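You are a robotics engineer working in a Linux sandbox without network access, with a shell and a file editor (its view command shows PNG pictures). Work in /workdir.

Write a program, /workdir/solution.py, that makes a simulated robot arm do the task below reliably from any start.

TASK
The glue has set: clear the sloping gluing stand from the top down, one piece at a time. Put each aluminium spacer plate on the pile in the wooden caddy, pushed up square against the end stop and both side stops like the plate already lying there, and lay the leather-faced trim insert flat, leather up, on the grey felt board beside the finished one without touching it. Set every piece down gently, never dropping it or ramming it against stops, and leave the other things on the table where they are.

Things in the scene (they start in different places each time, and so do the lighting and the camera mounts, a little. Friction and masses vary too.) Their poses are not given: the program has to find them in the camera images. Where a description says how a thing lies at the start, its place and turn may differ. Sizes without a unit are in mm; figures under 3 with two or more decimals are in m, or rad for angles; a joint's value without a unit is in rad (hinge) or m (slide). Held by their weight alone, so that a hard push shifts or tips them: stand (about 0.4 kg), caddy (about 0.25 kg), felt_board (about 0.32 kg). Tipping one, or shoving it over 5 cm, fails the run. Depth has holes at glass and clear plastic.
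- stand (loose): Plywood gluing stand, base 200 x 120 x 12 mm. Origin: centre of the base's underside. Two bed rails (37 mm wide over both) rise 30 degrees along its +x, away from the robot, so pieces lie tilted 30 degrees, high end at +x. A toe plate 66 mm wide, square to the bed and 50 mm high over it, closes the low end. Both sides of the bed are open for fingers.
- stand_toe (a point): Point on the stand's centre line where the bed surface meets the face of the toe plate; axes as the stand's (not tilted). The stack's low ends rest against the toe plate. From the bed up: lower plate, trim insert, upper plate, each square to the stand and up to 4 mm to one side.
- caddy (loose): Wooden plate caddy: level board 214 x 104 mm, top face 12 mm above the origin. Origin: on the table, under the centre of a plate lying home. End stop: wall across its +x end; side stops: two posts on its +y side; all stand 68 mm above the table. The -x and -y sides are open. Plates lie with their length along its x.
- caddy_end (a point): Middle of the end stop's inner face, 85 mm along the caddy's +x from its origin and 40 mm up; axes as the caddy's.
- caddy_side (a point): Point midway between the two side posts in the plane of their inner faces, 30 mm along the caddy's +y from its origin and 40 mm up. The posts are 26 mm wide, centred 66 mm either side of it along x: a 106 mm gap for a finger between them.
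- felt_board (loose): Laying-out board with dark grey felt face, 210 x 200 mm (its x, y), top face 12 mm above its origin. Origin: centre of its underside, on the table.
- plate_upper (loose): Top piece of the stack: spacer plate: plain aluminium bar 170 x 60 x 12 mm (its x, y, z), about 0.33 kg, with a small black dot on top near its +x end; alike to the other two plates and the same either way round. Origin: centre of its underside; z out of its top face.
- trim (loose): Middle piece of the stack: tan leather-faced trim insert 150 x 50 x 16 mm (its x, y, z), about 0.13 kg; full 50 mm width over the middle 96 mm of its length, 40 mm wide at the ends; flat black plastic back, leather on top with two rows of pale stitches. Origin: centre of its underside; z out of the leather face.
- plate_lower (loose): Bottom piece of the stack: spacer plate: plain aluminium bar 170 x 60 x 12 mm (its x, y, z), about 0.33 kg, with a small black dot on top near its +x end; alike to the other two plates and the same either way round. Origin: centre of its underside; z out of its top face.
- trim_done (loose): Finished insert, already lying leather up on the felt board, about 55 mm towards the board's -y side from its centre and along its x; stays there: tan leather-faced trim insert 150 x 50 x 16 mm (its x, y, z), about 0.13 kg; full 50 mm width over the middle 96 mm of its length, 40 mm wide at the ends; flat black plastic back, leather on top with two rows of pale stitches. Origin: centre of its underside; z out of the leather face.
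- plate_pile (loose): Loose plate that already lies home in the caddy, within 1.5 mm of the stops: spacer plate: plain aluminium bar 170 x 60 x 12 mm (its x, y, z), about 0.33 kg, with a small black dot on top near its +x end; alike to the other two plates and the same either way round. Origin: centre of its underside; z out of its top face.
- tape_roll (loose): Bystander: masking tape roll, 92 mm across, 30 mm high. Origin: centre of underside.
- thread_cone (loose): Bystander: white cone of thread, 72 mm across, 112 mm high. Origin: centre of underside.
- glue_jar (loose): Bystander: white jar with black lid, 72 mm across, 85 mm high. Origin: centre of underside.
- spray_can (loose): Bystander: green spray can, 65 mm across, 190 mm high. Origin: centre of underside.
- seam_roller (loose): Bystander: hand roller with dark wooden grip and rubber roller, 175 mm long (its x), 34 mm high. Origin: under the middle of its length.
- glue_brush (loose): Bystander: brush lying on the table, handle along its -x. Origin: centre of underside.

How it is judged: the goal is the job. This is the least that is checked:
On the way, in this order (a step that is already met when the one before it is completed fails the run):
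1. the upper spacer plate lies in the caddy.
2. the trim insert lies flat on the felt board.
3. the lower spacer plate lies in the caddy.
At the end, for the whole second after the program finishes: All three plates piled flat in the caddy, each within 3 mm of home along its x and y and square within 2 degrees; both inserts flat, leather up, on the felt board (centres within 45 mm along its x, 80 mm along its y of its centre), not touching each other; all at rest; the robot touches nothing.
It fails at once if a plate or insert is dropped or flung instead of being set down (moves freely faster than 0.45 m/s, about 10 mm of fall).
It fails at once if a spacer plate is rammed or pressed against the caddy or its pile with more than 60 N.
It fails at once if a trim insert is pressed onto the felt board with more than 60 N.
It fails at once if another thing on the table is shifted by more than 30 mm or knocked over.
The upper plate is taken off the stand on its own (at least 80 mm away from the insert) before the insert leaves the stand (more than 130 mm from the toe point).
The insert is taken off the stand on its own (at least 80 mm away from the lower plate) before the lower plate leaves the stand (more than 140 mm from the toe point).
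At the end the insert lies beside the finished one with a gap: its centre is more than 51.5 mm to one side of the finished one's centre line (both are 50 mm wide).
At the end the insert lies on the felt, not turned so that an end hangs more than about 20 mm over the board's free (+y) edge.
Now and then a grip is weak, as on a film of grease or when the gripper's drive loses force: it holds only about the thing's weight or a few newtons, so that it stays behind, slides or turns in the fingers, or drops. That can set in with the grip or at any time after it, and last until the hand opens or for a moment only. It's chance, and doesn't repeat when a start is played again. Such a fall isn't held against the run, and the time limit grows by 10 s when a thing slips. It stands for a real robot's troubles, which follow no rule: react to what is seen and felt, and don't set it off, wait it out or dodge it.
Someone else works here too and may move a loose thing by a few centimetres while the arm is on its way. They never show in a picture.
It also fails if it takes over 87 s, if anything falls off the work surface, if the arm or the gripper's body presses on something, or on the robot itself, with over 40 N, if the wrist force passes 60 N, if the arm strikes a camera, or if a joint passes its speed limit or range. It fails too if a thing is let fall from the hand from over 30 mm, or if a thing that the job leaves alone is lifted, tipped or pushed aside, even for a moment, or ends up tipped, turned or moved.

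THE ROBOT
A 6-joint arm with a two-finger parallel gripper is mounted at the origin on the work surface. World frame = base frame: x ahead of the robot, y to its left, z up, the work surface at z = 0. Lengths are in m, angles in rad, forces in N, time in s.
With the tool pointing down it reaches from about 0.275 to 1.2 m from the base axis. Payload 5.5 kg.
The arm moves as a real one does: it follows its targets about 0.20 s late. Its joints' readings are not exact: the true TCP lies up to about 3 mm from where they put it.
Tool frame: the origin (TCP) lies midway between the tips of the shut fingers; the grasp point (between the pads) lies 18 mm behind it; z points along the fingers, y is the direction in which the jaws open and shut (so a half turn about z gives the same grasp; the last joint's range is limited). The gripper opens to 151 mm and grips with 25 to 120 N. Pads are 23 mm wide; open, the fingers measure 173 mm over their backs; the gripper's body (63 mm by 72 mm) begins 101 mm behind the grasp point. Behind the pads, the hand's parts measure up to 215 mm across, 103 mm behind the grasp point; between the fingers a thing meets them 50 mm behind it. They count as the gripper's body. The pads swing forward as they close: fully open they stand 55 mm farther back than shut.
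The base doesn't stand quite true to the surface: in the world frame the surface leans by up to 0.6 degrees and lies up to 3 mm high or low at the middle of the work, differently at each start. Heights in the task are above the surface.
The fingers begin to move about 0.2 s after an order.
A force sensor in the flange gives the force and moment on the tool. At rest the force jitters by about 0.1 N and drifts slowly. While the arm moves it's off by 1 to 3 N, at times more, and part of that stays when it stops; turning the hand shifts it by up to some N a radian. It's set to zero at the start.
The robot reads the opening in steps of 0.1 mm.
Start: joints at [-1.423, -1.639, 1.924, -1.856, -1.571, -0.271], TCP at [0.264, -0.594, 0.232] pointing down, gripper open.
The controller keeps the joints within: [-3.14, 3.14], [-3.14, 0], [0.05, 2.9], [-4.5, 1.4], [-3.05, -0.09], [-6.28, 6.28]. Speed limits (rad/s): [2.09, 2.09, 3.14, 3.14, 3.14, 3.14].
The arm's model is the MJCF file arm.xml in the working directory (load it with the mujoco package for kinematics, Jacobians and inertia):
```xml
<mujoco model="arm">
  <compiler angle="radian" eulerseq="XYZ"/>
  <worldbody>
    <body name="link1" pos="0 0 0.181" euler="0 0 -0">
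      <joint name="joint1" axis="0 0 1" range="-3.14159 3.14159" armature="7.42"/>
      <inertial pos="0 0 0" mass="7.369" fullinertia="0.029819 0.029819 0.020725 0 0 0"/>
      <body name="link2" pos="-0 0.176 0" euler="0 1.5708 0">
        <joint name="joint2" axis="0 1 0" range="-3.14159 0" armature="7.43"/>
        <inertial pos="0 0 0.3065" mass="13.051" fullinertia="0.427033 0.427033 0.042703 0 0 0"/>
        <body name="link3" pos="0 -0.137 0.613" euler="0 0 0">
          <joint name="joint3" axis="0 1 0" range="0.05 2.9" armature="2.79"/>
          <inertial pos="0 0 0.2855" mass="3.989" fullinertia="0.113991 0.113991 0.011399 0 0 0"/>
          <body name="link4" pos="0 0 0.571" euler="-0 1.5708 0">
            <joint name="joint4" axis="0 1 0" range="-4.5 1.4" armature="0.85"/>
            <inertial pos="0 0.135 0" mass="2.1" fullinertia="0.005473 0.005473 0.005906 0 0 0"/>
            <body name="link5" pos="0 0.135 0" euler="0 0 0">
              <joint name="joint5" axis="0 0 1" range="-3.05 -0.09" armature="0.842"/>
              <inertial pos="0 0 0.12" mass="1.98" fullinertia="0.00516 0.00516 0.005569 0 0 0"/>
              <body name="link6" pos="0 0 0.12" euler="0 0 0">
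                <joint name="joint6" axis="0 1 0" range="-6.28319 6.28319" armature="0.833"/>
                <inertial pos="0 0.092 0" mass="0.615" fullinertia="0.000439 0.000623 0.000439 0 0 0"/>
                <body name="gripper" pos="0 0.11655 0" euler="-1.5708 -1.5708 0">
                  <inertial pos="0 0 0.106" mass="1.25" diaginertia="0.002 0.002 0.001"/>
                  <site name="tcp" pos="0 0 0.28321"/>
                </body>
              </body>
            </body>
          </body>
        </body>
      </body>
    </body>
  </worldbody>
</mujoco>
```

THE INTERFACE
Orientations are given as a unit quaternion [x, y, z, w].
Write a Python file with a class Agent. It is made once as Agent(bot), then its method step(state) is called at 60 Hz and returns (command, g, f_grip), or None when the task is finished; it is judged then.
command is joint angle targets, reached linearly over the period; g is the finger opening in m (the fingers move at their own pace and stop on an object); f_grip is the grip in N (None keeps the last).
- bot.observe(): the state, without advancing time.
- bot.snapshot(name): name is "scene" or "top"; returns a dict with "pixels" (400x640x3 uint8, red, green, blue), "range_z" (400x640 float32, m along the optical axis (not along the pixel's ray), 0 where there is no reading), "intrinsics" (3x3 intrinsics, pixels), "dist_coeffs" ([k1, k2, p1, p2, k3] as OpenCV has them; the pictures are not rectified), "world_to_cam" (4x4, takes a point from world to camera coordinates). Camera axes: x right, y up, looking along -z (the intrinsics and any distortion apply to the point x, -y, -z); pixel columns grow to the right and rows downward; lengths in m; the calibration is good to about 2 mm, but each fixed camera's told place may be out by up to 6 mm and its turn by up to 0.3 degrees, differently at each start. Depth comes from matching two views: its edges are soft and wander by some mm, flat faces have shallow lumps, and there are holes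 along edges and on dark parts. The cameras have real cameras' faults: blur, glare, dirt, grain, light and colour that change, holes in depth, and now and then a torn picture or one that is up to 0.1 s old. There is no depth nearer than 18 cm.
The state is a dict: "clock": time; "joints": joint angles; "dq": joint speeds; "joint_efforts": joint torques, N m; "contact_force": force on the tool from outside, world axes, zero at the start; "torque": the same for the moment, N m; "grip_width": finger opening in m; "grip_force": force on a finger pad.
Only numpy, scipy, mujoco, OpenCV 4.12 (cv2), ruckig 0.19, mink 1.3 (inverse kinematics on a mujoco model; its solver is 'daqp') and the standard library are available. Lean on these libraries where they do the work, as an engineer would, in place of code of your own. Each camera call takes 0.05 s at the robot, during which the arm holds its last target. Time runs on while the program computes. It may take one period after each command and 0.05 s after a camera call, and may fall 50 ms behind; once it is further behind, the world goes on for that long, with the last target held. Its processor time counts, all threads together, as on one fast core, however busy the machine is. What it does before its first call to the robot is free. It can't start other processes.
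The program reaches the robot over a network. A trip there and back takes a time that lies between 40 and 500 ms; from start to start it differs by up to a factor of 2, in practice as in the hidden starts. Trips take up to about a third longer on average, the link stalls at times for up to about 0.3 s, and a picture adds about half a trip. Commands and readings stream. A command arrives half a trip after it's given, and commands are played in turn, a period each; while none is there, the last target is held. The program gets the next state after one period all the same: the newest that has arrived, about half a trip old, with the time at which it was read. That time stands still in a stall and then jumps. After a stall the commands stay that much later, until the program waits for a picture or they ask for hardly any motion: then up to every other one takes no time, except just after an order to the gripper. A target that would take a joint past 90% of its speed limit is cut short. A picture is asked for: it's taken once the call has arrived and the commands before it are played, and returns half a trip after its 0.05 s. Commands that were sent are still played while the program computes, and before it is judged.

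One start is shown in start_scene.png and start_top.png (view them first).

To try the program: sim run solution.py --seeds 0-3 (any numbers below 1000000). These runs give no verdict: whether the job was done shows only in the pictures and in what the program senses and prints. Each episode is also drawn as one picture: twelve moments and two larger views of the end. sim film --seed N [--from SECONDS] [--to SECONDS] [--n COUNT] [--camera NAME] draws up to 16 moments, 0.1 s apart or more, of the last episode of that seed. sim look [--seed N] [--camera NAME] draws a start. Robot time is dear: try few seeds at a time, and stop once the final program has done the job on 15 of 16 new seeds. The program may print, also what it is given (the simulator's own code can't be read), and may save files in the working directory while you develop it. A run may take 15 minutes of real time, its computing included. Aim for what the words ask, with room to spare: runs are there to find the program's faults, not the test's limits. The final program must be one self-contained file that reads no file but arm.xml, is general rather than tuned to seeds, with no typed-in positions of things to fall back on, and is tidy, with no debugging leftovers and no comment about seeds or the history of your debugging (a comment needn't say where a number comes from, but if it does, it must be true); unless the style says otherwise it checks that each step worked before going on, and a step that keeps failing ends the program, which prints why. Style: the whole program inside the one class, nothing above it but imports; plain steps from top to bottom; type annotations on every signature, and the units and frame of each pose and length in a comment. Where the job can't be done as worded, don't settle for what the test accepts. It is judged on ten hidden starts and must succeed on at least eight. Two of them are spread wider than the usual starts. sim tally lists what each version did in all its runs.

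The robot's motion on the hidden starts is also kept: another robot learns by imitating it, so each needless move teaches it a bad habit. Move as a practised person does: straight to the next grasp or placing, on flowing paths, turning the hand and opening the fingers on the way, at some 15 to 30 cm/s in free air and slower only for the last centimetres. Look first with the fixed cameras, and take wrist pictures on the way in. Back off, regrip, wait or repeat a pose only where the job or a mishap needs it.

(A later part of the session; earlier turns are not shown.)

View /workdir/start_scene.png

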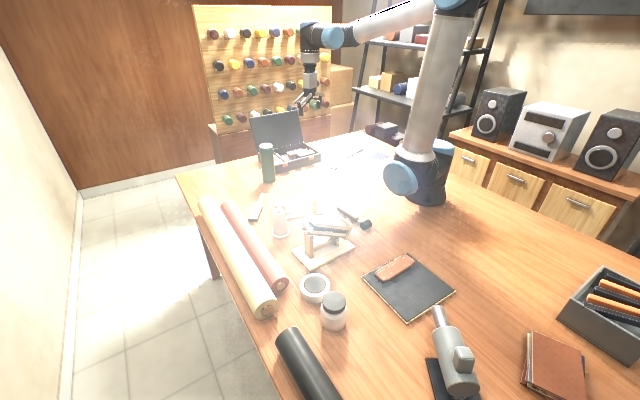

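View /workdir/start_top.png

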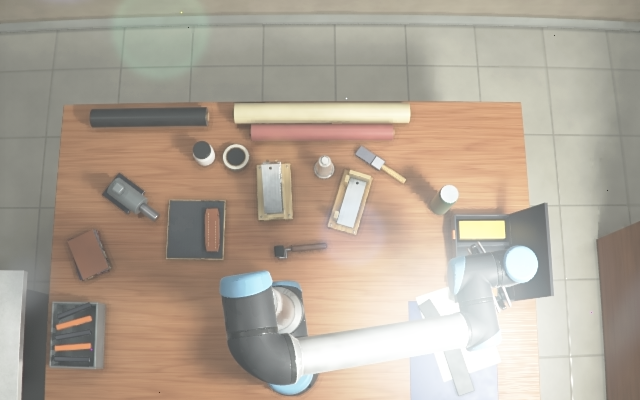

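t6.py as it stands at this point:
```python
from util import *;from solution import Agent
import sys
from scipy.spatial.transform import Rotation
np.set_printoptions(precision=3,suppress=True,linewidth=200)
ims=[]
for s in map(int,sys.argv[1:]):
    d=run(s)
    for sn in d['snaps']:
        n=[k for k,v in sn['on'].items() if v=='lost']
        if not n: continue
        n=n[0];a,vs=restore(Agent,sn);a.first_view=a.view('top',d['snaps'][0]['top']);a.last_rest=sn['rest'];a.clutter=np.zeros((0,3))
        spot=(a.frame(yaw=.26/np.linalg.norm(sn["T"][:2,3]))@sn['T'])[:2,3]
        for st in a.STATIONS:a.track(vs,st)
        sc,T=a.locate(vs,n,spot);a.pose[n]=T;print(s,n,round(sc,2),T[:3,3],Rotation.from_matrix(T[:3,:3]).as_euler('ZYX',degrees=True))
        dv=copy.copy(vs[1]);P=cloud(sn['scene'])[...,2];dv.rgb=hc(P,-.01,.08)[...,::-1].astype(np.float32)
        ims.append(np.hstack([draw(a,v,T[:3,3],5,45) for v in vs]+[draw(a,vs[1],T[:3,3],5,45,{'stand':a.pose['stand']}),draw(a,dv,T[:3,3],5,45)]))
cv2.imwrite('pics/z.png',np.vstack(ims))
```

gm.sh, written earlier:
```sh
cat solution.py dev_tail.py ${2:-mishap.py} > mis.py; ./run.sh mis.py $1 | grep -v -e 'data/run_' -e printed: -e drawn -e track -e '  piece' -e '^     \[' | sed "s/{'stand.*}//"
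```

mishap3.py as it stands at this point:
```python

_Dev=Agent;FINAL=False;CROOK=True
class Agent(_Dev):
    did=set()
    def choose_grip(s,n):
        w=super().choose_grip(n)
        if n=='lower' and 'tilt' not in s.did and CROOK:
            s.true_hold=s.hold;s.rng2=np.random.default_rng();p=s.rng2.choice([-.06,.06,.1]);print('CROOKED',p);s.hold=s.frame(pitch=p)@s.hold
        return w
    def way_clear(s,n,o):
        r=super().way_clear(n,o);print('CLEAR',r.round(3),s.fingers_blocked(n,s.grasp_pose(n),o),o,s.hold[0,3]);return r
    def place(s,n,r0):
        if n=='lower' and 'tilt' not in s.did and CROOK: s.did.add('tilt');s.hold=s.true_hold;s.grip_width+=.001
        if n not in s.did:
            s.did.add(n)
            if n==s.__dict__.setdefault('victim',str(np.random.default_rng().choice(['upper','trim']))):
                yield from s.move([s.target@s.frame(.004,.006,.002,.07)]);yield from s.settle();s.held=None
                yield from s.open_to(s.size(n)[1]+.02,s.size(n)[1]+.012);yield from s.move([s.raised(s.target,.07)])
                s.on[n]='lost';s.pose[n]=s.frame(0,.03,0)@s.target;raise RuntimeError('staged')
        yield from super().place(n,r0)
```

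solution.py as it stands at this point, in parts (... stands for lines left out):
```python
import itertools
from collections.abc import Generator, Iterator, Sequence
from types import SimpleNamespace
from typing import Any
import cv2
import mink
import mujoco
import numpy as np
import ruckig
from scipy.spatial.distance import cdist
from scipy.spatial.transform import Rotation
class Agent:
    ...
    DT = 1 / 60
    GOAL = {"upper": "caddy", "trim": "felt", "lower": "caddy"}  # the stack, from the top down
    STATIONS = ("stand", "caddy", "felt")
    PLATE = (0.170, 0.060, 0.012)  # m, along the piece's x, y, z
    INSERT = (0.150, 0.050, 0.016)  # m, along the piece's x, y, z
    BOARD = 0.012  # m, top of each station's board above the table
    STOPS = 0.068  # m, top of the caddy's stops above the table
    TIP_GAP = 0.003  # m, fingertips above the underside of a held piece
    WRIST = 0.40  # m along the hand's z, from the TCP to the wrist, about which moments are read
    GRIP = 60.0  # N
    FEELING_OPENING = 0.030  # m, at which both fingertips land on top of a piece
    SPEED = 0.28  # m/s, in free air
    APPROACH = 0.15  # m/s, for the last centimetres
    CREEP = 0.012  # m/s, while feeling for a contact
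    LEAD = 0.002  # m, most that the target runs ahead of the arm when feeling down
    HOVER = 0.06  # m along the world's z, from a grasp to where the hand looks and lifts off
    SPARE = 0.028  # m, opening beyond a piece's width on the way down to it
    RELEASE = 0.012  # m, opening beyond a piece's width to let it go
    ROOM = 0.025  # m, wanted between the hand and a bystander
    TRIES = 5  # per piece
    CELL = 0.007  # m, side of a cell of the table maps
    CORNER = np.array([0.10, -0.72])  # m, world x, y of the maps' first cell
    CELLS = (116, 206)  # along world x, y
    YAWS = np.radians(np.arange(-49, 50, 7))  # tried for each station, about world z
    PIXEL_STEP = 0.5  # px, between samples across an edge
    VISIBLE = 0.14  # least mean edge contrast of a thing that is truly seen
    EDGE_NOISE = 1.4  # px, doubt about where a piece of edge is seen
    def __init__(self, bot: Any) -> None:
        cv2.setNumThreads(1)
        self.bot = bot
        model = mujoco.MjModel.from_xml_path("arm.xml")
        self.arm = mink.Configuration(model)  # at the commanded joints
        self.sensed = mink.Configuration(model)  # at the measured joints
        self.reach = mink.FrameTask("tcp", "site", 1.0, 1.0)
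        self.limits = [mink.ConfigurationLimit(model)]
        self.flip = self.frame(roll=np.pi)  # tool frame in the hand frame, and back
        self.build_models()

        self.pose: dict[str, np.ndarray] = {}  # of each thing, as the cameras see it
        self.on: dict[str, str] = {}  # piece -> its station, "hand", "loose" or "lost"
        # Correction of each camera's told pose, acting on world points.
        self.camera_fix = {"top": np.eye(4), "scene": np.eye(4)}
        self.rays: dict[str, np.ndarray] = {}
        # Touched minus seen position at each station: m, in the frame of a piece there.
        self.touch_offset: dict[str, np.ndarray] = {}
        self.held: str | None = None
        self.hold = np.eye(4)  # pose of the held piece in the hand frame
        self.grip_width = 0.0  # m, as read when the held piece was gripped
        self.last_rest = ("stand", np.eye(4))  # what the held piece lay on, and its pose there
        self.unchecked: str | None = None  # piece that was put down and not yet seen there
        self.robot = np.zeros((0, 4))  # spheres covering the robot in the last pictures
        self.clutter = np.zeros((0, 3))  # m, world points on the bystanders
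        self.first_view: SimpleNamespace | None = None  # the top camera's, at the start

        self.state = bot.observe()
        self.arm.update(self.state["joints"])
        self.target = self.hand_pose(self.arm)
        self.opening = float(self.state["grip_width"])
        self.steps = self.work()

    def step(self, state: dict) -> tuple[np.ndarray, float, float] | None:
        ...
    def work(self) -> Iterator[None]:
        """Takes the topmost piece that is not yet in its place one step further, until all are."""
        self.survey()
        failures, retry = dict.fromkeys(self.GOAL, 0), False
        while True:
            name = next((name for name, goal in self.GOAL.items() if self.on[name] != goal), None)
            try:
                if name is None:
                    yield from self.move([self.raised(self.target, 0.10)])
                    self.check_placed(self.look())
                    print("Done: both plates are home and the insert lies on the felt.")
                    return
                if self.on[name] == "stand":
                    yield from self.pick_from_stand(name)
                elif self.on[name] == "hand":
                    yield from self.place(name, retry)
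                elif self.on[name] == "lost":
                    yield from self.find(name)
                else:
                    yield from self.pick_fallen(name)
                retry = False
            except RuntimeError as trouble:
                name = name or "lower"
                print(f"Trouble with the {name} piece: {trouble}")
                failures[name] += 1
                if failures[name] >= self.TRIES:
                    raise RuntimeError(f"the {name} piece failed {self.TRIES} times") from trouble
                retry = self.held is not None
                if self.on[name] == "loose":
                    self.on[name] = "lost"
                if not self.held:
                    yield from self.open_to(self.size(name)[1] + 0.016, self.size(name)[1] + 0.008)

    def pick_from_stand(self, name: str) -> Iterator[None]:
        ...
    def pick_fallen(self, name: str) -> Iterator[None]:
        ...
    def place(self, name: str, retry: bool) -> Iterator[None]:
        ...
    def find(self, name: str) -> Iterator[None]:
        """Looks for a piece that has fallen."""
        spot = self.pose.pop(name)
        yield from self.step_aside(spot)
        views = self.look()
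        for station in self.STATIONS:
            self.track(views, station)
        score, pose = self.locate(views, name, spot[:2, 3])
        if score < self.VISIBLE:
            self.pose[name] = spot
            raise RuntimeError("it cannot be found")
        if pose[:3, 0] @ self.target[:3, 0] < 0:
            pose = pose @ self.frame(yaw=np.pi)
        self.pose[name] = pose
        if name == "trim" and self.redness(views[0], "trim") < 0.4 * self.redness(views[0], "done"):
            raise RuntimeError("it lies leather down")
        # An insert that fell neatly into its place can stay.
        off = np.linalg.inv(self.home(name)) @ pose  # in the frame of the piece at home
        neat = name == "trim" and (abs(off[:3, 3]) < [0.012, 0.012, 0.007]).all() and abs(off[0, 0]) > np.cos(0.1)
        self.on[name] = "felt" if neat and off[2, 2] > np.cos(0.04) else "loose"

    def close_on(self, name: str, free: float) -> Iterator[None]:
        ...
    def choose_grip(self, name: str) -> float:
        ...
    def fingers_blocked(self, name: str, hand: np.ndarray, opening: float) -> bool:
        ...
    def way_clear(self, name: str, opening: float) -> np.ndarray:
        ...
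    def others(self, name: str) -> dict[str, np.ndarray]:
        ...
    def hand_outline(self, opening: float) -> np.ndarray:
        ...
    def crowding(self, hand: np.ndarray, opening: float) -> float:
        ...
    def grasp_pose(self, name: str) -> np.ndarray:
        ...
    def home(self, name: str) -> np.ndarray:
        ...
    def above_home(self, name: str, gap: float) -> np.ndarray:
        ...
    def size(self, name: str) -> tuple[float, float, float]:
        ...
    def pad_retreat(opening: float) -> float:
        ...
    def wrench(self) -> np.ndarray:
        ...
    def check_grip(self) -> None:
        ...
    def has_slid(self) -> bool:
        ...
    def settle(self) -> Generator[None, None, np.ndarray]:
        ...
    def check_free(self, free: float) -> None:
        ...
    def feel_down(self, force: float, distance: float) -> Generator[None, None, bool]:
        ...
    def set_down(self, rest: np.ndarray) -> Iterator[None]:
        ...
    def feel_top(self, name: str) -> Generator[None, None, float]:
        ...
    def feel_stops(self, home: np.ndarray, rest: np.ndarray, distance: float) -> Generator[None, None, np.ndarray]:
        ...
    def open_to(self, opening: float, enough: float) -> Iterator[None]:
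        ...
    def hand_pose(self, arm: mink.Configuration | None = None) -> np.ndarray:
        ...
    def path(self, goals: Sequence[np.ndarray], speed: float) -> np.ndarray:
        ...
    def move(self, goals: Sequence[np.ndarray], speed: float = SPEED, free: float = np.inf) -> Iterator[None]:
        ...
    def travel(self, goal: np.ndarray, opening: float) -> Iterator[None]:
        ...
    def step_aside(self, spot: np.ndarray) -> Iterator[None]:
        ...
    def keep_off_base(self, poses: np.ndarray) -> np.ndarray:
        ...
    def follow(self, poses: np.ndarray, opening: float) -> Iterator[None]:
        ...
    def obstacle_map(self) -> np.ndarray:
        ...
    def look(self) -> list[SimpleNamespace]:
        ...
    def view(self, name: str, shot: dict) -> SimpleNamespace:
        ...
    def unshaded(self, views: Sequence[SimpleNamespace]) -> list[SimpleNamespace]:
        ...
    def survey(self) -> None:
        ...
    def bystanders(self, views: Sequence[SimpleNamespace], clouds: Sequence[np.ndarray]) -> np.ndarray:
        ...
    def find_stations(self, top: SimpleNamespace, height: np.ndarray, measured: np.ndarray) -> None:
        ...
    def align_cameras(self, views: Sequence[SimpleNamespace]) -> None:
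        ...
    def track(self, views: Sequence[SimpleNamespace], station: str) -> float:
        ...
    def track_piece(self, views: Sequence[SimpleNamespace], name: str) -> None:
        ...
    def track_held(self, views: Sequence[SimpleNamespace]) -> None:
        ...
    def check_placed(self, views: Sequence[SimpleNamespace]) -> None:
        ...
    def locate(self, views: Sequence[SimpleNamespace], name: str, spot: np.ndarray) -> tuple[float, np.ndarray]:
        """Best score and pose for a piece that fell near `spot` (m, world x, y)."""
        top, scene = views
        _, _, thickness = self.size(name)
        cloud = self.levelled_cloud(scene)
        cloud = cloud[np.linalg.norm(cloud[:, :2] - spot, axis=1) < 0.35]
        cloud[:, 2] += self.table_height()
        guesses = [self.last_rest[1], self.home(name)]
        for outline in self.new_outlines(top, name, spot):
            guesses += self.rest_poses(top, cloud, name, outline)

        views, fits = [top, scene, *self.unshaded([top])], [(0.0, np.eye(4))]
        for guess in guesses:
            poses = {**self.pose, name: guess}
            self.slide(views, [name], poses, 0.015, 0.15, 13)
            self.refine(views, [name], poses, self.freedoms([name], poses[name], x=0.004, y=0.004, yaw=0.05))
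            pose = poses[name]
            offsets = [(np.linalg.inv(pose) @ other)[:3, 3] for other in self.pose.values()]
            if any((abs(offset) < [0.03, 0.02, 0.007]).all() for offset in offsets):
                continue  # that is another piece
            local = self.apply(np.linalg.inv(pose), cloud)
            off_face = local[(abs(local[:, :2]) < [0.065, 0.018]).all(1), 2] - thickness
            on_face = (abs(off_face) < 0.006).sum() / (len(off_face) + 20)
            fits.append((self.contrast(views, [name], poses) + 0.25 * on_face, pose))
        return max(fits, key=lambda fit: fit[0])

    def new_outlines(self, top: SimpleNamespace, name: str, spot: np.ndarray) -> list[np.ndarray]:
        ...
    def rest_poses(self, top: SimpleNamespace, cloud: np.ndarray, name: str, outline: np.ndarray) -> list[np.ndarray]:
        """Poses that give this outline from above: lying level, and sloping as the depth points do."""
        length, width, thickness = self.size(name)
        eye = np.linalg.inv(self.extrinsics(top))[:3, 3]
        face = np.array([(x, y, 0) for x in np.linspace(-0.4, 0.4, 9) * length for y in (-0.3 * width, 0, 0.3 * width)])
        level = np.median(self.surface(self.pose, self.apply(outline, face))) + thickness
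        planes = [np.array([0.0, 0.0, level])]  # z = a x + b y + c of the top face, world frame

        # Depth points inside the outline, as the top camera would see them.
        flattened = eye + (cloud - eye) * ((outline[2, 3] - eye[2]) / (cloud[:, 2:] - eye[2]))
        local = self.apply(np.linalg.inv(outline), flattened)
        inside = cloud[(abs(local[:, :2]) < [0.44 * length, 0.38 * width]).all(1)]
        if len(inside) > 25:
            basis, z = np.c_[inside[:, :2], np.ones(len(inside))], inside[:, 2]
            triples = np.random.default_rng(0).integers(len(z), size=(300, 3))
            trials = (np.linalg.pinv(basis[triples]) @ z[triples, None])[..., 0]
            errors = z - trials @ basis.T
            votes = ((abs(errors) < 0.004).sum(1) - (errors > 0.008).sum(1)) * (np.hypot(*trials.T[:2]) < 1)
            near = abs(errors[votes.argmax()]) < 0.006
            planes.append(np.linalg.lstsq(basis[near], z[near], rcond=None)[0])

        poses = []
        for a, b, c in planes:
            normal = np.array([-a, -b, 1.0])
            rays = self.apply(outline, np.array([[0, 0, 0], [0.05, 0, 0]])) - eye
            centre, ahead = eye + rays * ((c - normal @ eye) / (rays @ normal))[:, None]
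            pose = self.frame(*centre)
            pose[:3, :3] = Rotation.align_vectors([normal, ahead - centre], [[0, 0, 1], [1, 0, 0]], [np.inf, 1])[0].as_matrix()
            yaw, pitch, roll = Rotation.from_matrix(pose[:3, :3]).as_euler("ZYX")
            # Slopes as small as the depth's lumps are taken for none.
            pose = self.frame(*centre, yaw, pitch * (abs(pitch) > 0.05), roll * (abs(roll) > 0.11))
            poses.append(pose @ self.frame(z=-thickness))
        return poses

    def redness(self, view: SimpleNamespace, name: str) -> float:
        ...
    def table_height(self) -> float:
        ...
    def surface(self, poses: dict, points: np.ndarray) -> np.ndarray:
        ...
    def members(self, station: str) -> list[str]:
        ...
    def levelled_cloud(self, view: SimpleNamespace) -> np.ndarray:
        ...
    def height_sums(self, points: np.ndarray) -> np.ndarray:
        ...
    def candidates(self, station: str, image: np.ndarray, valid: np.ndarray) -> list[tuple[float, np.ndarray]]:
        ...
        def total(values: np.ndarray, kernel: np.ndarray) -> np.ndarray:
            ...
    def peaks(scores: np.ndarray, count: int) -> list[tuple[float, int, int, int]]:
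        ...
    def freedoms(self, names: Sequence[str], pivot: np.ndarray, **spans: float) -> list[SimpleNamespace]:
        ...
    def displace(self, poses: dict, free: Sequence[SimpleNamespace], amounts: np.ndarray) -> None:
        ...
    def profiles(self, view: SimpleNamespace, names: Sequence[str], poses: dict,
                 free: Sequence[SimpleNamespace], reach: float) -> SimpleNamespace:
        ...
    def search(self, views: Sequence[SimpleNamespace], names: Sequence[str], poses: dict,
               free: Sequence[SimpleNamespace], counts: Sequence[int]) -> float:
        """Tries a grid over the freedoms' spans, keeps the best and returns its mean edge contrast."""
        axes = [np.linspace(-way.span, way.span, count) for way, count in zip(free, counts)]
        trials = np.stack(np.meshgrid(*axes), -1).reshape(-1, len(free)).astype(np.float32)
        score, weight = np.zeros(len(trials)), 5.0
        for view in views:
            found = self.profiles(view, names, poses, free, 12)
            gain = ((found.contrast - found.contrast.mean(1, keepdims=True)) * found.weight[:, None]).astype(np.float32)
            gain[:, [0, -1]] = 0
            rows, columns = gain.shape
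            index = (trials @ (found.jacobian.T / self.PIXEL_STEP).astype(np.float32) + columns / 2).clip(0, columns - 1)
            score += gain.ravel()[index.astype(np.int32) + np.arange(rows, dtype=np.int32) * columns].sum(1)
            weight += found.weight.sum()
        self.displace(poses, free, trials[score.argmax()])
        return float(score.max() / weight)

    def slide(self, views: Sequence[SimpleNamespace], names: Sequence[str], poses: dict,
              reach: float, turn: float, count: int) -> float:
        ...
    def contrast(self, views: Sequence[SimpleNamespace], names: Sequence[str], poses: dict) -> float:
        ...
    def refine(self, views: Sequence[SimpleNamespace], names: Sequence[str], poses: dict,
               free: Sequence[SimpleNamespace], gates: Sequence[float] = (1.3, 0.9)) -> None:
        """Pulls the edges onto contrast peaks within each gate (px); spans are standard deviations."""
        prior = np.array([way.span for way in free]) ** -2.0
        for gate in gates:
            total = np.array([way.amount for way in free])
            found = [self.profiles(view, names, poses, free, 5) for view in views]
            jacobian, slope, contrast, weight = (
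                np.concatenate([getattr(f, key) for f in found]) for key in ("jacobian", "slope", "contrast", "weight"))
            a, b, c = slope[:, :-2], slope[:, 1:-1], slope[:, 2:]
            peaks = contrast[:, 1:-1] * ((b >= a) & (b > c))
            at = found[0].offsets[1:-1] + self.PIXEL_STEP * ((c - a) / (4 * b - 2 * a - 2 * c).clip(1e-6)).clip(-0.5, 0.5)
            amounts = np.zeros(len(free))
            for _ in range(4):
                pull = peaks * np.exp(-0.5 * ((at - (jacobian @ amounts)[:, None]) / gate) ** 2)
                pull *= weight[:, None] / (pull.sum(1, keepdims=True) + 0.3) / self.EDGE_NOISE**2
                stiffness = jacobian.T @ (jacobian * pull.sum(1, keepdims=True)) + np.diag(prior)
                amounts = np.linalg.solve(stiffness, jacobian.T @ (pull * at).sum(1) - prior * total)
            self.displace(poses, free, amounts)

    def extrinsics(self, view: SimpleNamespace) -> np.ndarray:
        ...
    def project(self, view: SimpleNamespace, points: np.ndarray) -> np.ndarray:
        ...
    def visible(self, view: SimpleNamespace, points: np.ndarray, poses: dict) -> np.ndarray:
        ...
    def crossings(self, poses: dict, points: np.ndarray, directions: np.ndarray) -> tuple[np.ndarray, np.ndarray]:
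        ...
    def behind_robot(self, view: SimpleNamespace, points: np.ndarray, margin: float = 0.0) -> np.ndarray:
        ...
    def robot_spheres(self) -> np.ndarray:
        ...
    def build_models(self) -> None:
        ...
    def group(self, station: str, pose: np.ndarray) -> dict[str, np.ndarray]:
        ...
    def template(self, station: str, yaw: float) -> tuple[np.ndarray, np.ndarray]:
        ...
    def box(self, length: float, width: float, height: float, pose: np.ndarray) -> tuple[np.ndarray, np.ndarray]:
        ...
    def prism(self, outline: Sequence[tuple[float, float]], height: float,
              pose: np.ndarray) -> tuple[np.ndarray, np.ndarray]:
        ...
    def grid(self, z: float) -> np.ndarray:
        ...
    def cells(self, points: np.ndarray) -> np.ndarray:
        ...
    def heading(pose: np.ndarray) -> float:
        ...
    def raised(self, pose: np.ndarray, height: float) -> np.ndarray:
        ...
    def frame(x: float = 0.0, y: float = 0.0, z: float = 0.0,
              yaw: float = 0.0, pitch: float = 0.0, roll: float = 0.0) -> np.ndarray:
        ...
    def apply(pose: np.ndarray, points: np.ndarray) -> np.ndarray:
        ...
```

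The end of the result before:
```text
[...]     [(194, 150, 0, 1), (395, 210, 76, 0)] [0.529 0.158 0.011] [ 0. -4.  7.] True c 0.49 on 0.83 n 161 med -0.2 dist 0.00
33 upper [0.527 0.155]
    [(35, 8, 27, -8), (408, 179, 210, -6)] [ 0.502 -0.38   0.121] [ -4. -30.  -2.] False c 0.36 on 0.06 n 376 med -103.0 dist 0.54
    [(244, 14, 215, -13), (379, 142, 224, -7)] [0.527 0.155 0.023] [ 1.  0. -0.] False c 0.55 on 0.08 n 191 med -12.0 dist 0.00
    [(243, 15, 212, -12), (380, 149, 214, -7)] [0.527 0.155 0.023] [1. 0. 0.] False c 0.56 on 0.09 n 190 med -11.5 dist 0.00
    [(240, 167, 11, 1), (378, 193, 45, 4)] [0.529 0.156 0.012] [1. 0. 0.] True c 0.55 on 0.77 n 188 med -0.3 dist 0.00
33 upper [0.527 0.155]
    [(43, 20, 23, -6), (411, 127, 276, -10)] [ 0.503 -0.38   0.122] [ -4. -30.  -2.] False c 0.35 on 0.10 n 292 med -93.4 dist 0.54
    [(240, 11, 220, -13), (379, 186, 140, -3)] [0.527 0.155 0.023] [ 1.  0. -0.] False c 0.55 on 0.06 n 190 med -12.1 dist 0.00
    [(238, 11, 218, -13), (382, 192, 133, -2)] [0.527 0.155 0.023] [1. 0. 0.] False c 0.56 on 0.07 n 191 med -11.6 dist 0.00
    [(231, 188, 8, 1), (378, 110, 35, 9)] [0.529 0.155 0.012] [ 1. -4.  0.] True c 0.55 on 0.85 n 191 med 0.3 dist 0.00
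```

```bash
cd /workdir && export OPENBLAS_NUM_THREADS=1 && python - <<'E'
t=open('solution.py').read()
def rep(a,b):
    global t
    assert t.count(a)==1,a
    t=t.replace(a,b)
rep("""            local = self.apply(np.linalg.inv(pose), cloud)
            off_face = local[(abs(local[:, :2]) < [0.065, 0.018]).all(1), 2] - thickness
            on_face = (abs(off_face) < 0.006).sum() / (len(off_face) + 20)
            fits.append((self.contrast(views, [name], poses) + 0.25 * on_face, pose))
        return max(fits, key=lambda fit: fit[0])
""","""            support = self.depth_support(scene, cloud, pose @ self.frame(z=thickness))
            distance = np.linalg.norm(pose[:2, 3] - spot)
            fits.append((self.contrast(views, [name], poses) + 0.25 * support - 0.3 * distance, pose))
        return max(fits, key=lambda fit: fit[0])

    def depth_support(self, view: SimpleNamespace, cloud: np.ndarray, face: np.ndarray) -> float:
        \"\"\"From 1, if the camera's rays end on a piece's top face at this pose, to -1, if they pass through it.\"\"\"
        eye = np.linalg.inv(self.extrinsics(view) @ face)[:3, 3]  # m, face frame
        local = self.apply(np.linalg.inv(face), cloud)
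        hits = eye[:2] + (local[:, :2] - eye[:2]) * eye[2] / (eye[2] - local[:, 2:])
        height = local[(abs(hits) < [0.065, 0.018]).all(1), 2]
        on, through = (abs(height) < 0.006).sum(), (height < -0.008).sum()
        return float((on - through) / (on + through + 20))
""")
rep("""        cloud = cloud[np.linalg.norm(cloud[:, :2] - spot, axis=1) < 0.35]
""","")
rep("""                if self.on[name] == "loose":
                    self.on[name] = "lost"
""","""                if self.on[name] == "loose":
                    self.on[name], self.pose[name] = "lost", self.lost_at
""")
rep("""        spot = self.pose.pop(name)
        yield from self.step_aside(spot)
""","""        spot = self.lost_at = self.pose.pop(name)
        yield from self.step_aside(spot)
""")
rep("""        self.unchecked: str""","""        self.lost_at = np.eye(4)  # where a piece was last known to be before it was looked for
        self.unchecked: str""")
rep("""            pose[:3, :3] = Rotation.align_vectors([normal, ahead - centre], [[0, 0, 1], [1, 0, 0]], [np.inf, 1])[0].as_matrix()
            yaw, pitch, roll = Rotation.from_matrix(pose[:3, :3]).as_euler("ZYX")
""","""            turn, _ = Rotation.align_vectors([normal, ahead - centre], [[0, 0, 1], [1, 0, 0]], [np.inf, 1])
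            yaw, pitch, roll = turn.as_euler("ZYX")
""")
rep("""            pose = self.frame(*centre)
""","")
rep("""            index = (trials @ (found.jacobian.T / self.PIXEL_STEP).astype(np.float32) + columns / 2).clip(0, columns - 1)
""","""            samples = trials @ (found.jacobian.T / self.PIXEL_STEP).astype(np.float32)
            index = (samples + columns / 2).clip(0, columns - 1)
""")
rep("""            at = found[0].offsets[1:-1] + self.PIXEL_STEP * ((c - a) / (4 * b - 2 * a - 2 * c).clip(1e-6)).clip(-0.5, 0.5)
""","""            vertex = ((c - a) / (4 * b - 2 * a - 2 * c).clip(1e-6)).clip(-0.5, 0.5)  # of a parabola, in samples
            at = found[0].offsets[1:-1] + self.PIXEL_STEP * vertex  # px, from the model's edge
""")
open('solution.py','w').write(t)
E
awk 'length>120' solution.py; time python t6.py 20 21 22 23 24 25 28 29 30 31 32 33
```

```text
20 upper 0.67 [ 0.474 -0.267  0.004] [ 8.492 -6.71  -0.195]
20 trim 0.63 [0.535 0.093 0.001] [9.117 0.    0.   ]
21 upper 0.83 [ 0.471 -0.119 -0.001] [-31.624   0.      0.   ]
21 trim 0.63 [0.487 0.184 0.007] [-9.031 -0.175 10.61 ]
22 upper 0.74 [ 0.569 -0.059 -0.001] [10.715  0.     0.   ]
22 trim 0.57 [0.442 0.333 0.011] [2.661 0.    0.   ]
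23 upper 0.76 [ 0.465  0.212 -0.001] [11.831  0.     0.   ]
23 trim 0.49 [ 0.455 -0.137  0.012] [16.112  0.     0.   ]
24 upper 0.67 [0.528 0.267 0.005] [-37.716   0.      0.   ]
24 trim 0.59 [ 0.472 -0.231  0.009] [-31.565   0.      0.   ]
25 upper 0.68 [ 0.5   -0.019  0.015] [-19.637  -8.749   0.139]
25 trim 0.47 [ 0.551 -0.08   0.026] [12.251  0.     0.   ]
28 upper 0.75 [ 0.414 -0.059  0.023] [11.028  0.     0.   ]
28 trim 0.52 [0.389 0.365 0.011] [7.164 0.    0.   ]
29 upper 0.88 [0.529 0.222 0.02 ] [8.974 0.    0.   ]
29 trim 0.39 [ 0.499 -0.285  0.008] [-3.951 -0.383 10.54 ]
30 upper 0.6 [ 0.476 -0.303  0.121] [  7.649 -30.028  -2.496]
30 upper 0.33 [ 0.527 -0.167 -0.014] [30.702  0.     0.   ]
30 upper 0.37 [ 0.526 -0.166 -0.015] [32.928  0.     0.   ]
30 upper 0.37 [ 0.53  -0.167 -0.013] [31.493  0.     0.   ]
31 upper 0.51 [ 0.567 -0.233  0.12 ] [  3.55  -30.069  -2.082]
31 upper 0.38 [ 0.567 -0.232  0.12 ] [  3.17  -30.08   -1.892]
31 upper 0.33 [0.561 0.304 0.026] [-10.911  -0.093   0.248]
31 upper 0.35 [ 0.567 -0.232  0.12 ] [  3.313 -30.076  -1.964]
32 trim 0.52 [ 0.586 -0.004  0.102] [ -0.398 -29.891  -3.037]
33 upper 0.45 [ 0.503 -0.381  0.116] [ -3.638 -30.272  -1.348]
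33 upper 0.36 [0.527 0.155 0.023] [0.999 0.    0.   ]
33 upper 0.51 [0.562 0.158 0.016] [ 0.385 -4.477  8.191]
33 upper 0.35 [0.527 0.155 0.023] [1.014 0.    0.   ]

real	0m28.906s
user	0m27.747s
sys	0m1.051s
```

```bash
cd /workdir && export OPENBLAS_NUM_THREADS=1 && python - <<'E'
t=open('solution.py').read()
def rep(a,b):
    global t
    assert t.count(a)==1,a
    t=t.replace(a,b)
rep("""            pose = poses[name]
            offsets = [(np.linalg.inv(pose) @ other)[:3, 3] for other in self.pose.values()]
            if any((abs(offset) < [0.03, 0.02, 0.007]).all() for offset in offsets):
                continue  # that is another piece
            support = self.depth_support(scene, cloud, pose @ self.frame(z=thickness))
            distance = np.linalg.norm(pose[:2, 3] - spot)
            fits.append((self.contrast(views, [name], poses) + 0.25 * support - 0.3 * distance, pose))
""","""            face = poses[name] @ self.frame(z=thickness)
            if face[2, 3] < self.surface(self.pose, face[None, :3, 3])[0] + 0.006:
                continue  # that face is the table's, or another thing's
            support, distance = self.depth_support(scene, cloud, face), np.linalg.norm(face[:2, 3] - spot)
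            fits.append((self.contrast(views, [name], poses) + 0.25 * support - 0.3 * distance, poses[name]))
""")
open('solution.py','w').write(t)
E
python t6.py 20 21 22 23 24 25 28 29 30 31 32 33
```

```text
20 upper 0.67 [ 0.474 -0.267  0.004] [ 8.492 -6.71  -0.195]
20 trim 0.63 [0.535 0.093 0.001] [9.117 0.    0.   ]
21 upper 0.83 [ 0.471 -0.119 -0.001] [-31.624   0.      0.   ]
21 trim 0.63 [0.487 0.184 0.007] [-9.031 -0.175 10.61 ]
22 upper 0.74 [ 0.569 -0.059 -0.001] [10.715  0.     0.   ]
22 trim 0.57 [0.442 0.333 0.011] [2.661 0.    0.   ]
23 upper 0.76 [ 0.465  0.212 -0.001] [11.831  0.     0.   ]
23 trim 0.49 [ 0.455 -0.137  0.012] [16.112  0.     0.   ]
24 upper 0.67 [0.528 0.267 0.005] [-37.716   0.      0.   ]
24 trim 0.59 [ 0.472 -0.231  0.009] [-31.565   0.      0.   ]
25 upper 0.68 [ 0.5   -0.019  0.015] [-19.637  -8.749   0.139]
25 trim 0.47 [ 0.551 -0.08   0.026] [12.251  0.     0.   ]
28 upper 0.75 [ 0.414 -0.059  0.023] [11.028  0.     0.   ]
28 trim 0.52 [0.389 0.365 0.011] [7.164 0.    0.   ]
29 upper 0.88 [0.529 0.222 0.02 ] [8.974 0.    0.   ]
29 trim 0.39 [ 0.499 -0.285  0.008] [-3.951 -0.383 10.54 ]
30 upper 0.6 [ 0.476 -0.303  0.121] [  7.649 -30.028  -2.496]
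30 upper 0.31 [ 0.477 -0.299  0.121] [  5.743 -30.086  -1.541]
30 upper 0.32 [ 0.537 -0.041  0.023] [-13.289   0.      0.   ]
30 upper 0.3 [ 0.477 -0.299  0.121] [  5.74  -30.086  -1.539]
31 upper 0.51 [ 0.567 -0.233  0.12 ] [  3.55  -30.069  -2.082]
31 upper 0.38 [ 0.567 -0.232  0.12 ] [  3.17  -30.08   -1.892]
31 upper 0.33 [0.561 0.304 0.026] [-10.911  -0.093   0.248]
31 upper 0.35 [ 0.567 -0.232  0.12 ] [  3.313 -30.076  -1.964]
32 trim 0.53 [ 0.588 -0.003  0.096] [ -1.44  -31.063   1.398]
33 upper 0.45 [ 0.503 -0.381  0.116] [ -3.638 -30.272  -1.348]
33 upper 0.36 [0.527 0.155 0.023] [0.999 0.    0.   ]
33 upper 0.36 [0.527 0.155 0.023] [1.009 0.    0.   ]
33 upper 0.35 [0.527 0.155 0.023] [1.014 0.    0.   ]
```

```bash
cd /workdir && export OPENBLAS_NUM_THREADS=1 && sed -i "s/choice(\['upper','trim'\])/choice(['upper'])/" mishap3.py && bash gm.sh 30,31,33 mishap3.py
```

```text
seed 30: ran (73.48 s, 1.89 s of it while the program computed)
  peaks (forces smoothed over 0.04 s; joint_speed as a share of its limit): {'wrist_N': 27.12, 'joint_speed': 0.47}
    Trouble with the upper piece: staged
    11.3 LOCATE upper [ 0.479 -0.277] 0.56 [ 0.476 -0.304  0.117] [  7.8 -29.6   1.2]
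    CLEAR [0. 0.] False 0.088 -0.0
    26.0 PUT upper  dw -0.3 along 0 crowd 0
       placed upper [0.35, 0.34]
    36.7 PUT trim  dw -0.1 along 0 crowd 0
    CROOKED -0.06
       placed trim [0.35, 0.37]
       END CONTACT
       END CONTACT
    51.4 PUT lower  dw -2.2 along 0 crowd 0
       placed lower [0.09, 0.31]
    Trouble with the lower piece: the lower piece has not stayed in its place
    54.6 LOCATE lower [ 0.547 -0.037] 0.62 [ 0.545 -0.036  0.039] [-11.3  -0.2  -0.2]
    CLEAR [0. 0.] False 0.088 -0.0
       END CONTACT
    70.9 PUT lower  dw -0.3 along 0 crowd 0
       placed lower [0.18, 0.19]
    Done: both plates are home and the insert lies on the felt.
seed 31: ran (53.97 s, 1.18 s of it while the program computed)
  peaks (forces smoothed over 0.04 s; joint_speed as a share of its limit): {'wrist_N': 28.85, 'joint_speed': 0.35}
    Trouble with the upper piece: staged
    11.3 LOCATE upper [ 0.569 -0.202] 0.57 [ 0.568 -0.233  0.118] [  4.  -29.9  -1.9]
    CLEAR [0. 0.] False 0.088 -0.0
    26.5 PUT upper  dw -0.2 along 0 crowd 0
       placed upper [0.54, 0.54]
    36.3 PUT trim  dw -0.1 along 0 crowd 0
    CROOKED -0.06
       placed trim [0.4, 0.41]
    Trouble with the lower piece: it slipped out of the fingers
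    51.3 PUT lower  dw -0.2 along 0 crowd 0
       placed lower [0.45, 0.45]
    Done: both plates are home and the insert lies on the felt.
seed 33: ran (53.31 s, 0.97 s of it while the program computed)
  peaks (forces smoothed over 0.04 s; joint_speed as a share of its limit): {'wrist_N': 22.87, 'joint_speed': 0.36}
    Trouble with the upper piece: staged
    11.3 LOCATE upper [ 0.504 -0.351] 0.46 [ 0.503 -0.381  0.116] [ -3.5 -31.6  -1.4]
    CLEAR [0. 0.] False 0.088 -0.0
    26.6 PUT upper  dw -0.2 along 0 crowd 0
       placed upper [0.53, 0.53]
    36.9 PUT trim  dw -0.1 along 0 crowd 0
    CROOKED 0.06
       placed trim [0.38, 0.38]
    HOLD [[ 0.997  0.     0.075  0.   ]
    50.8 PUT lower  dw -1.2 along 0 crowd 0
       placed lower [0.43, 0.41]
    Done: both plates are home and the insert lies on the felt.
3 run
```

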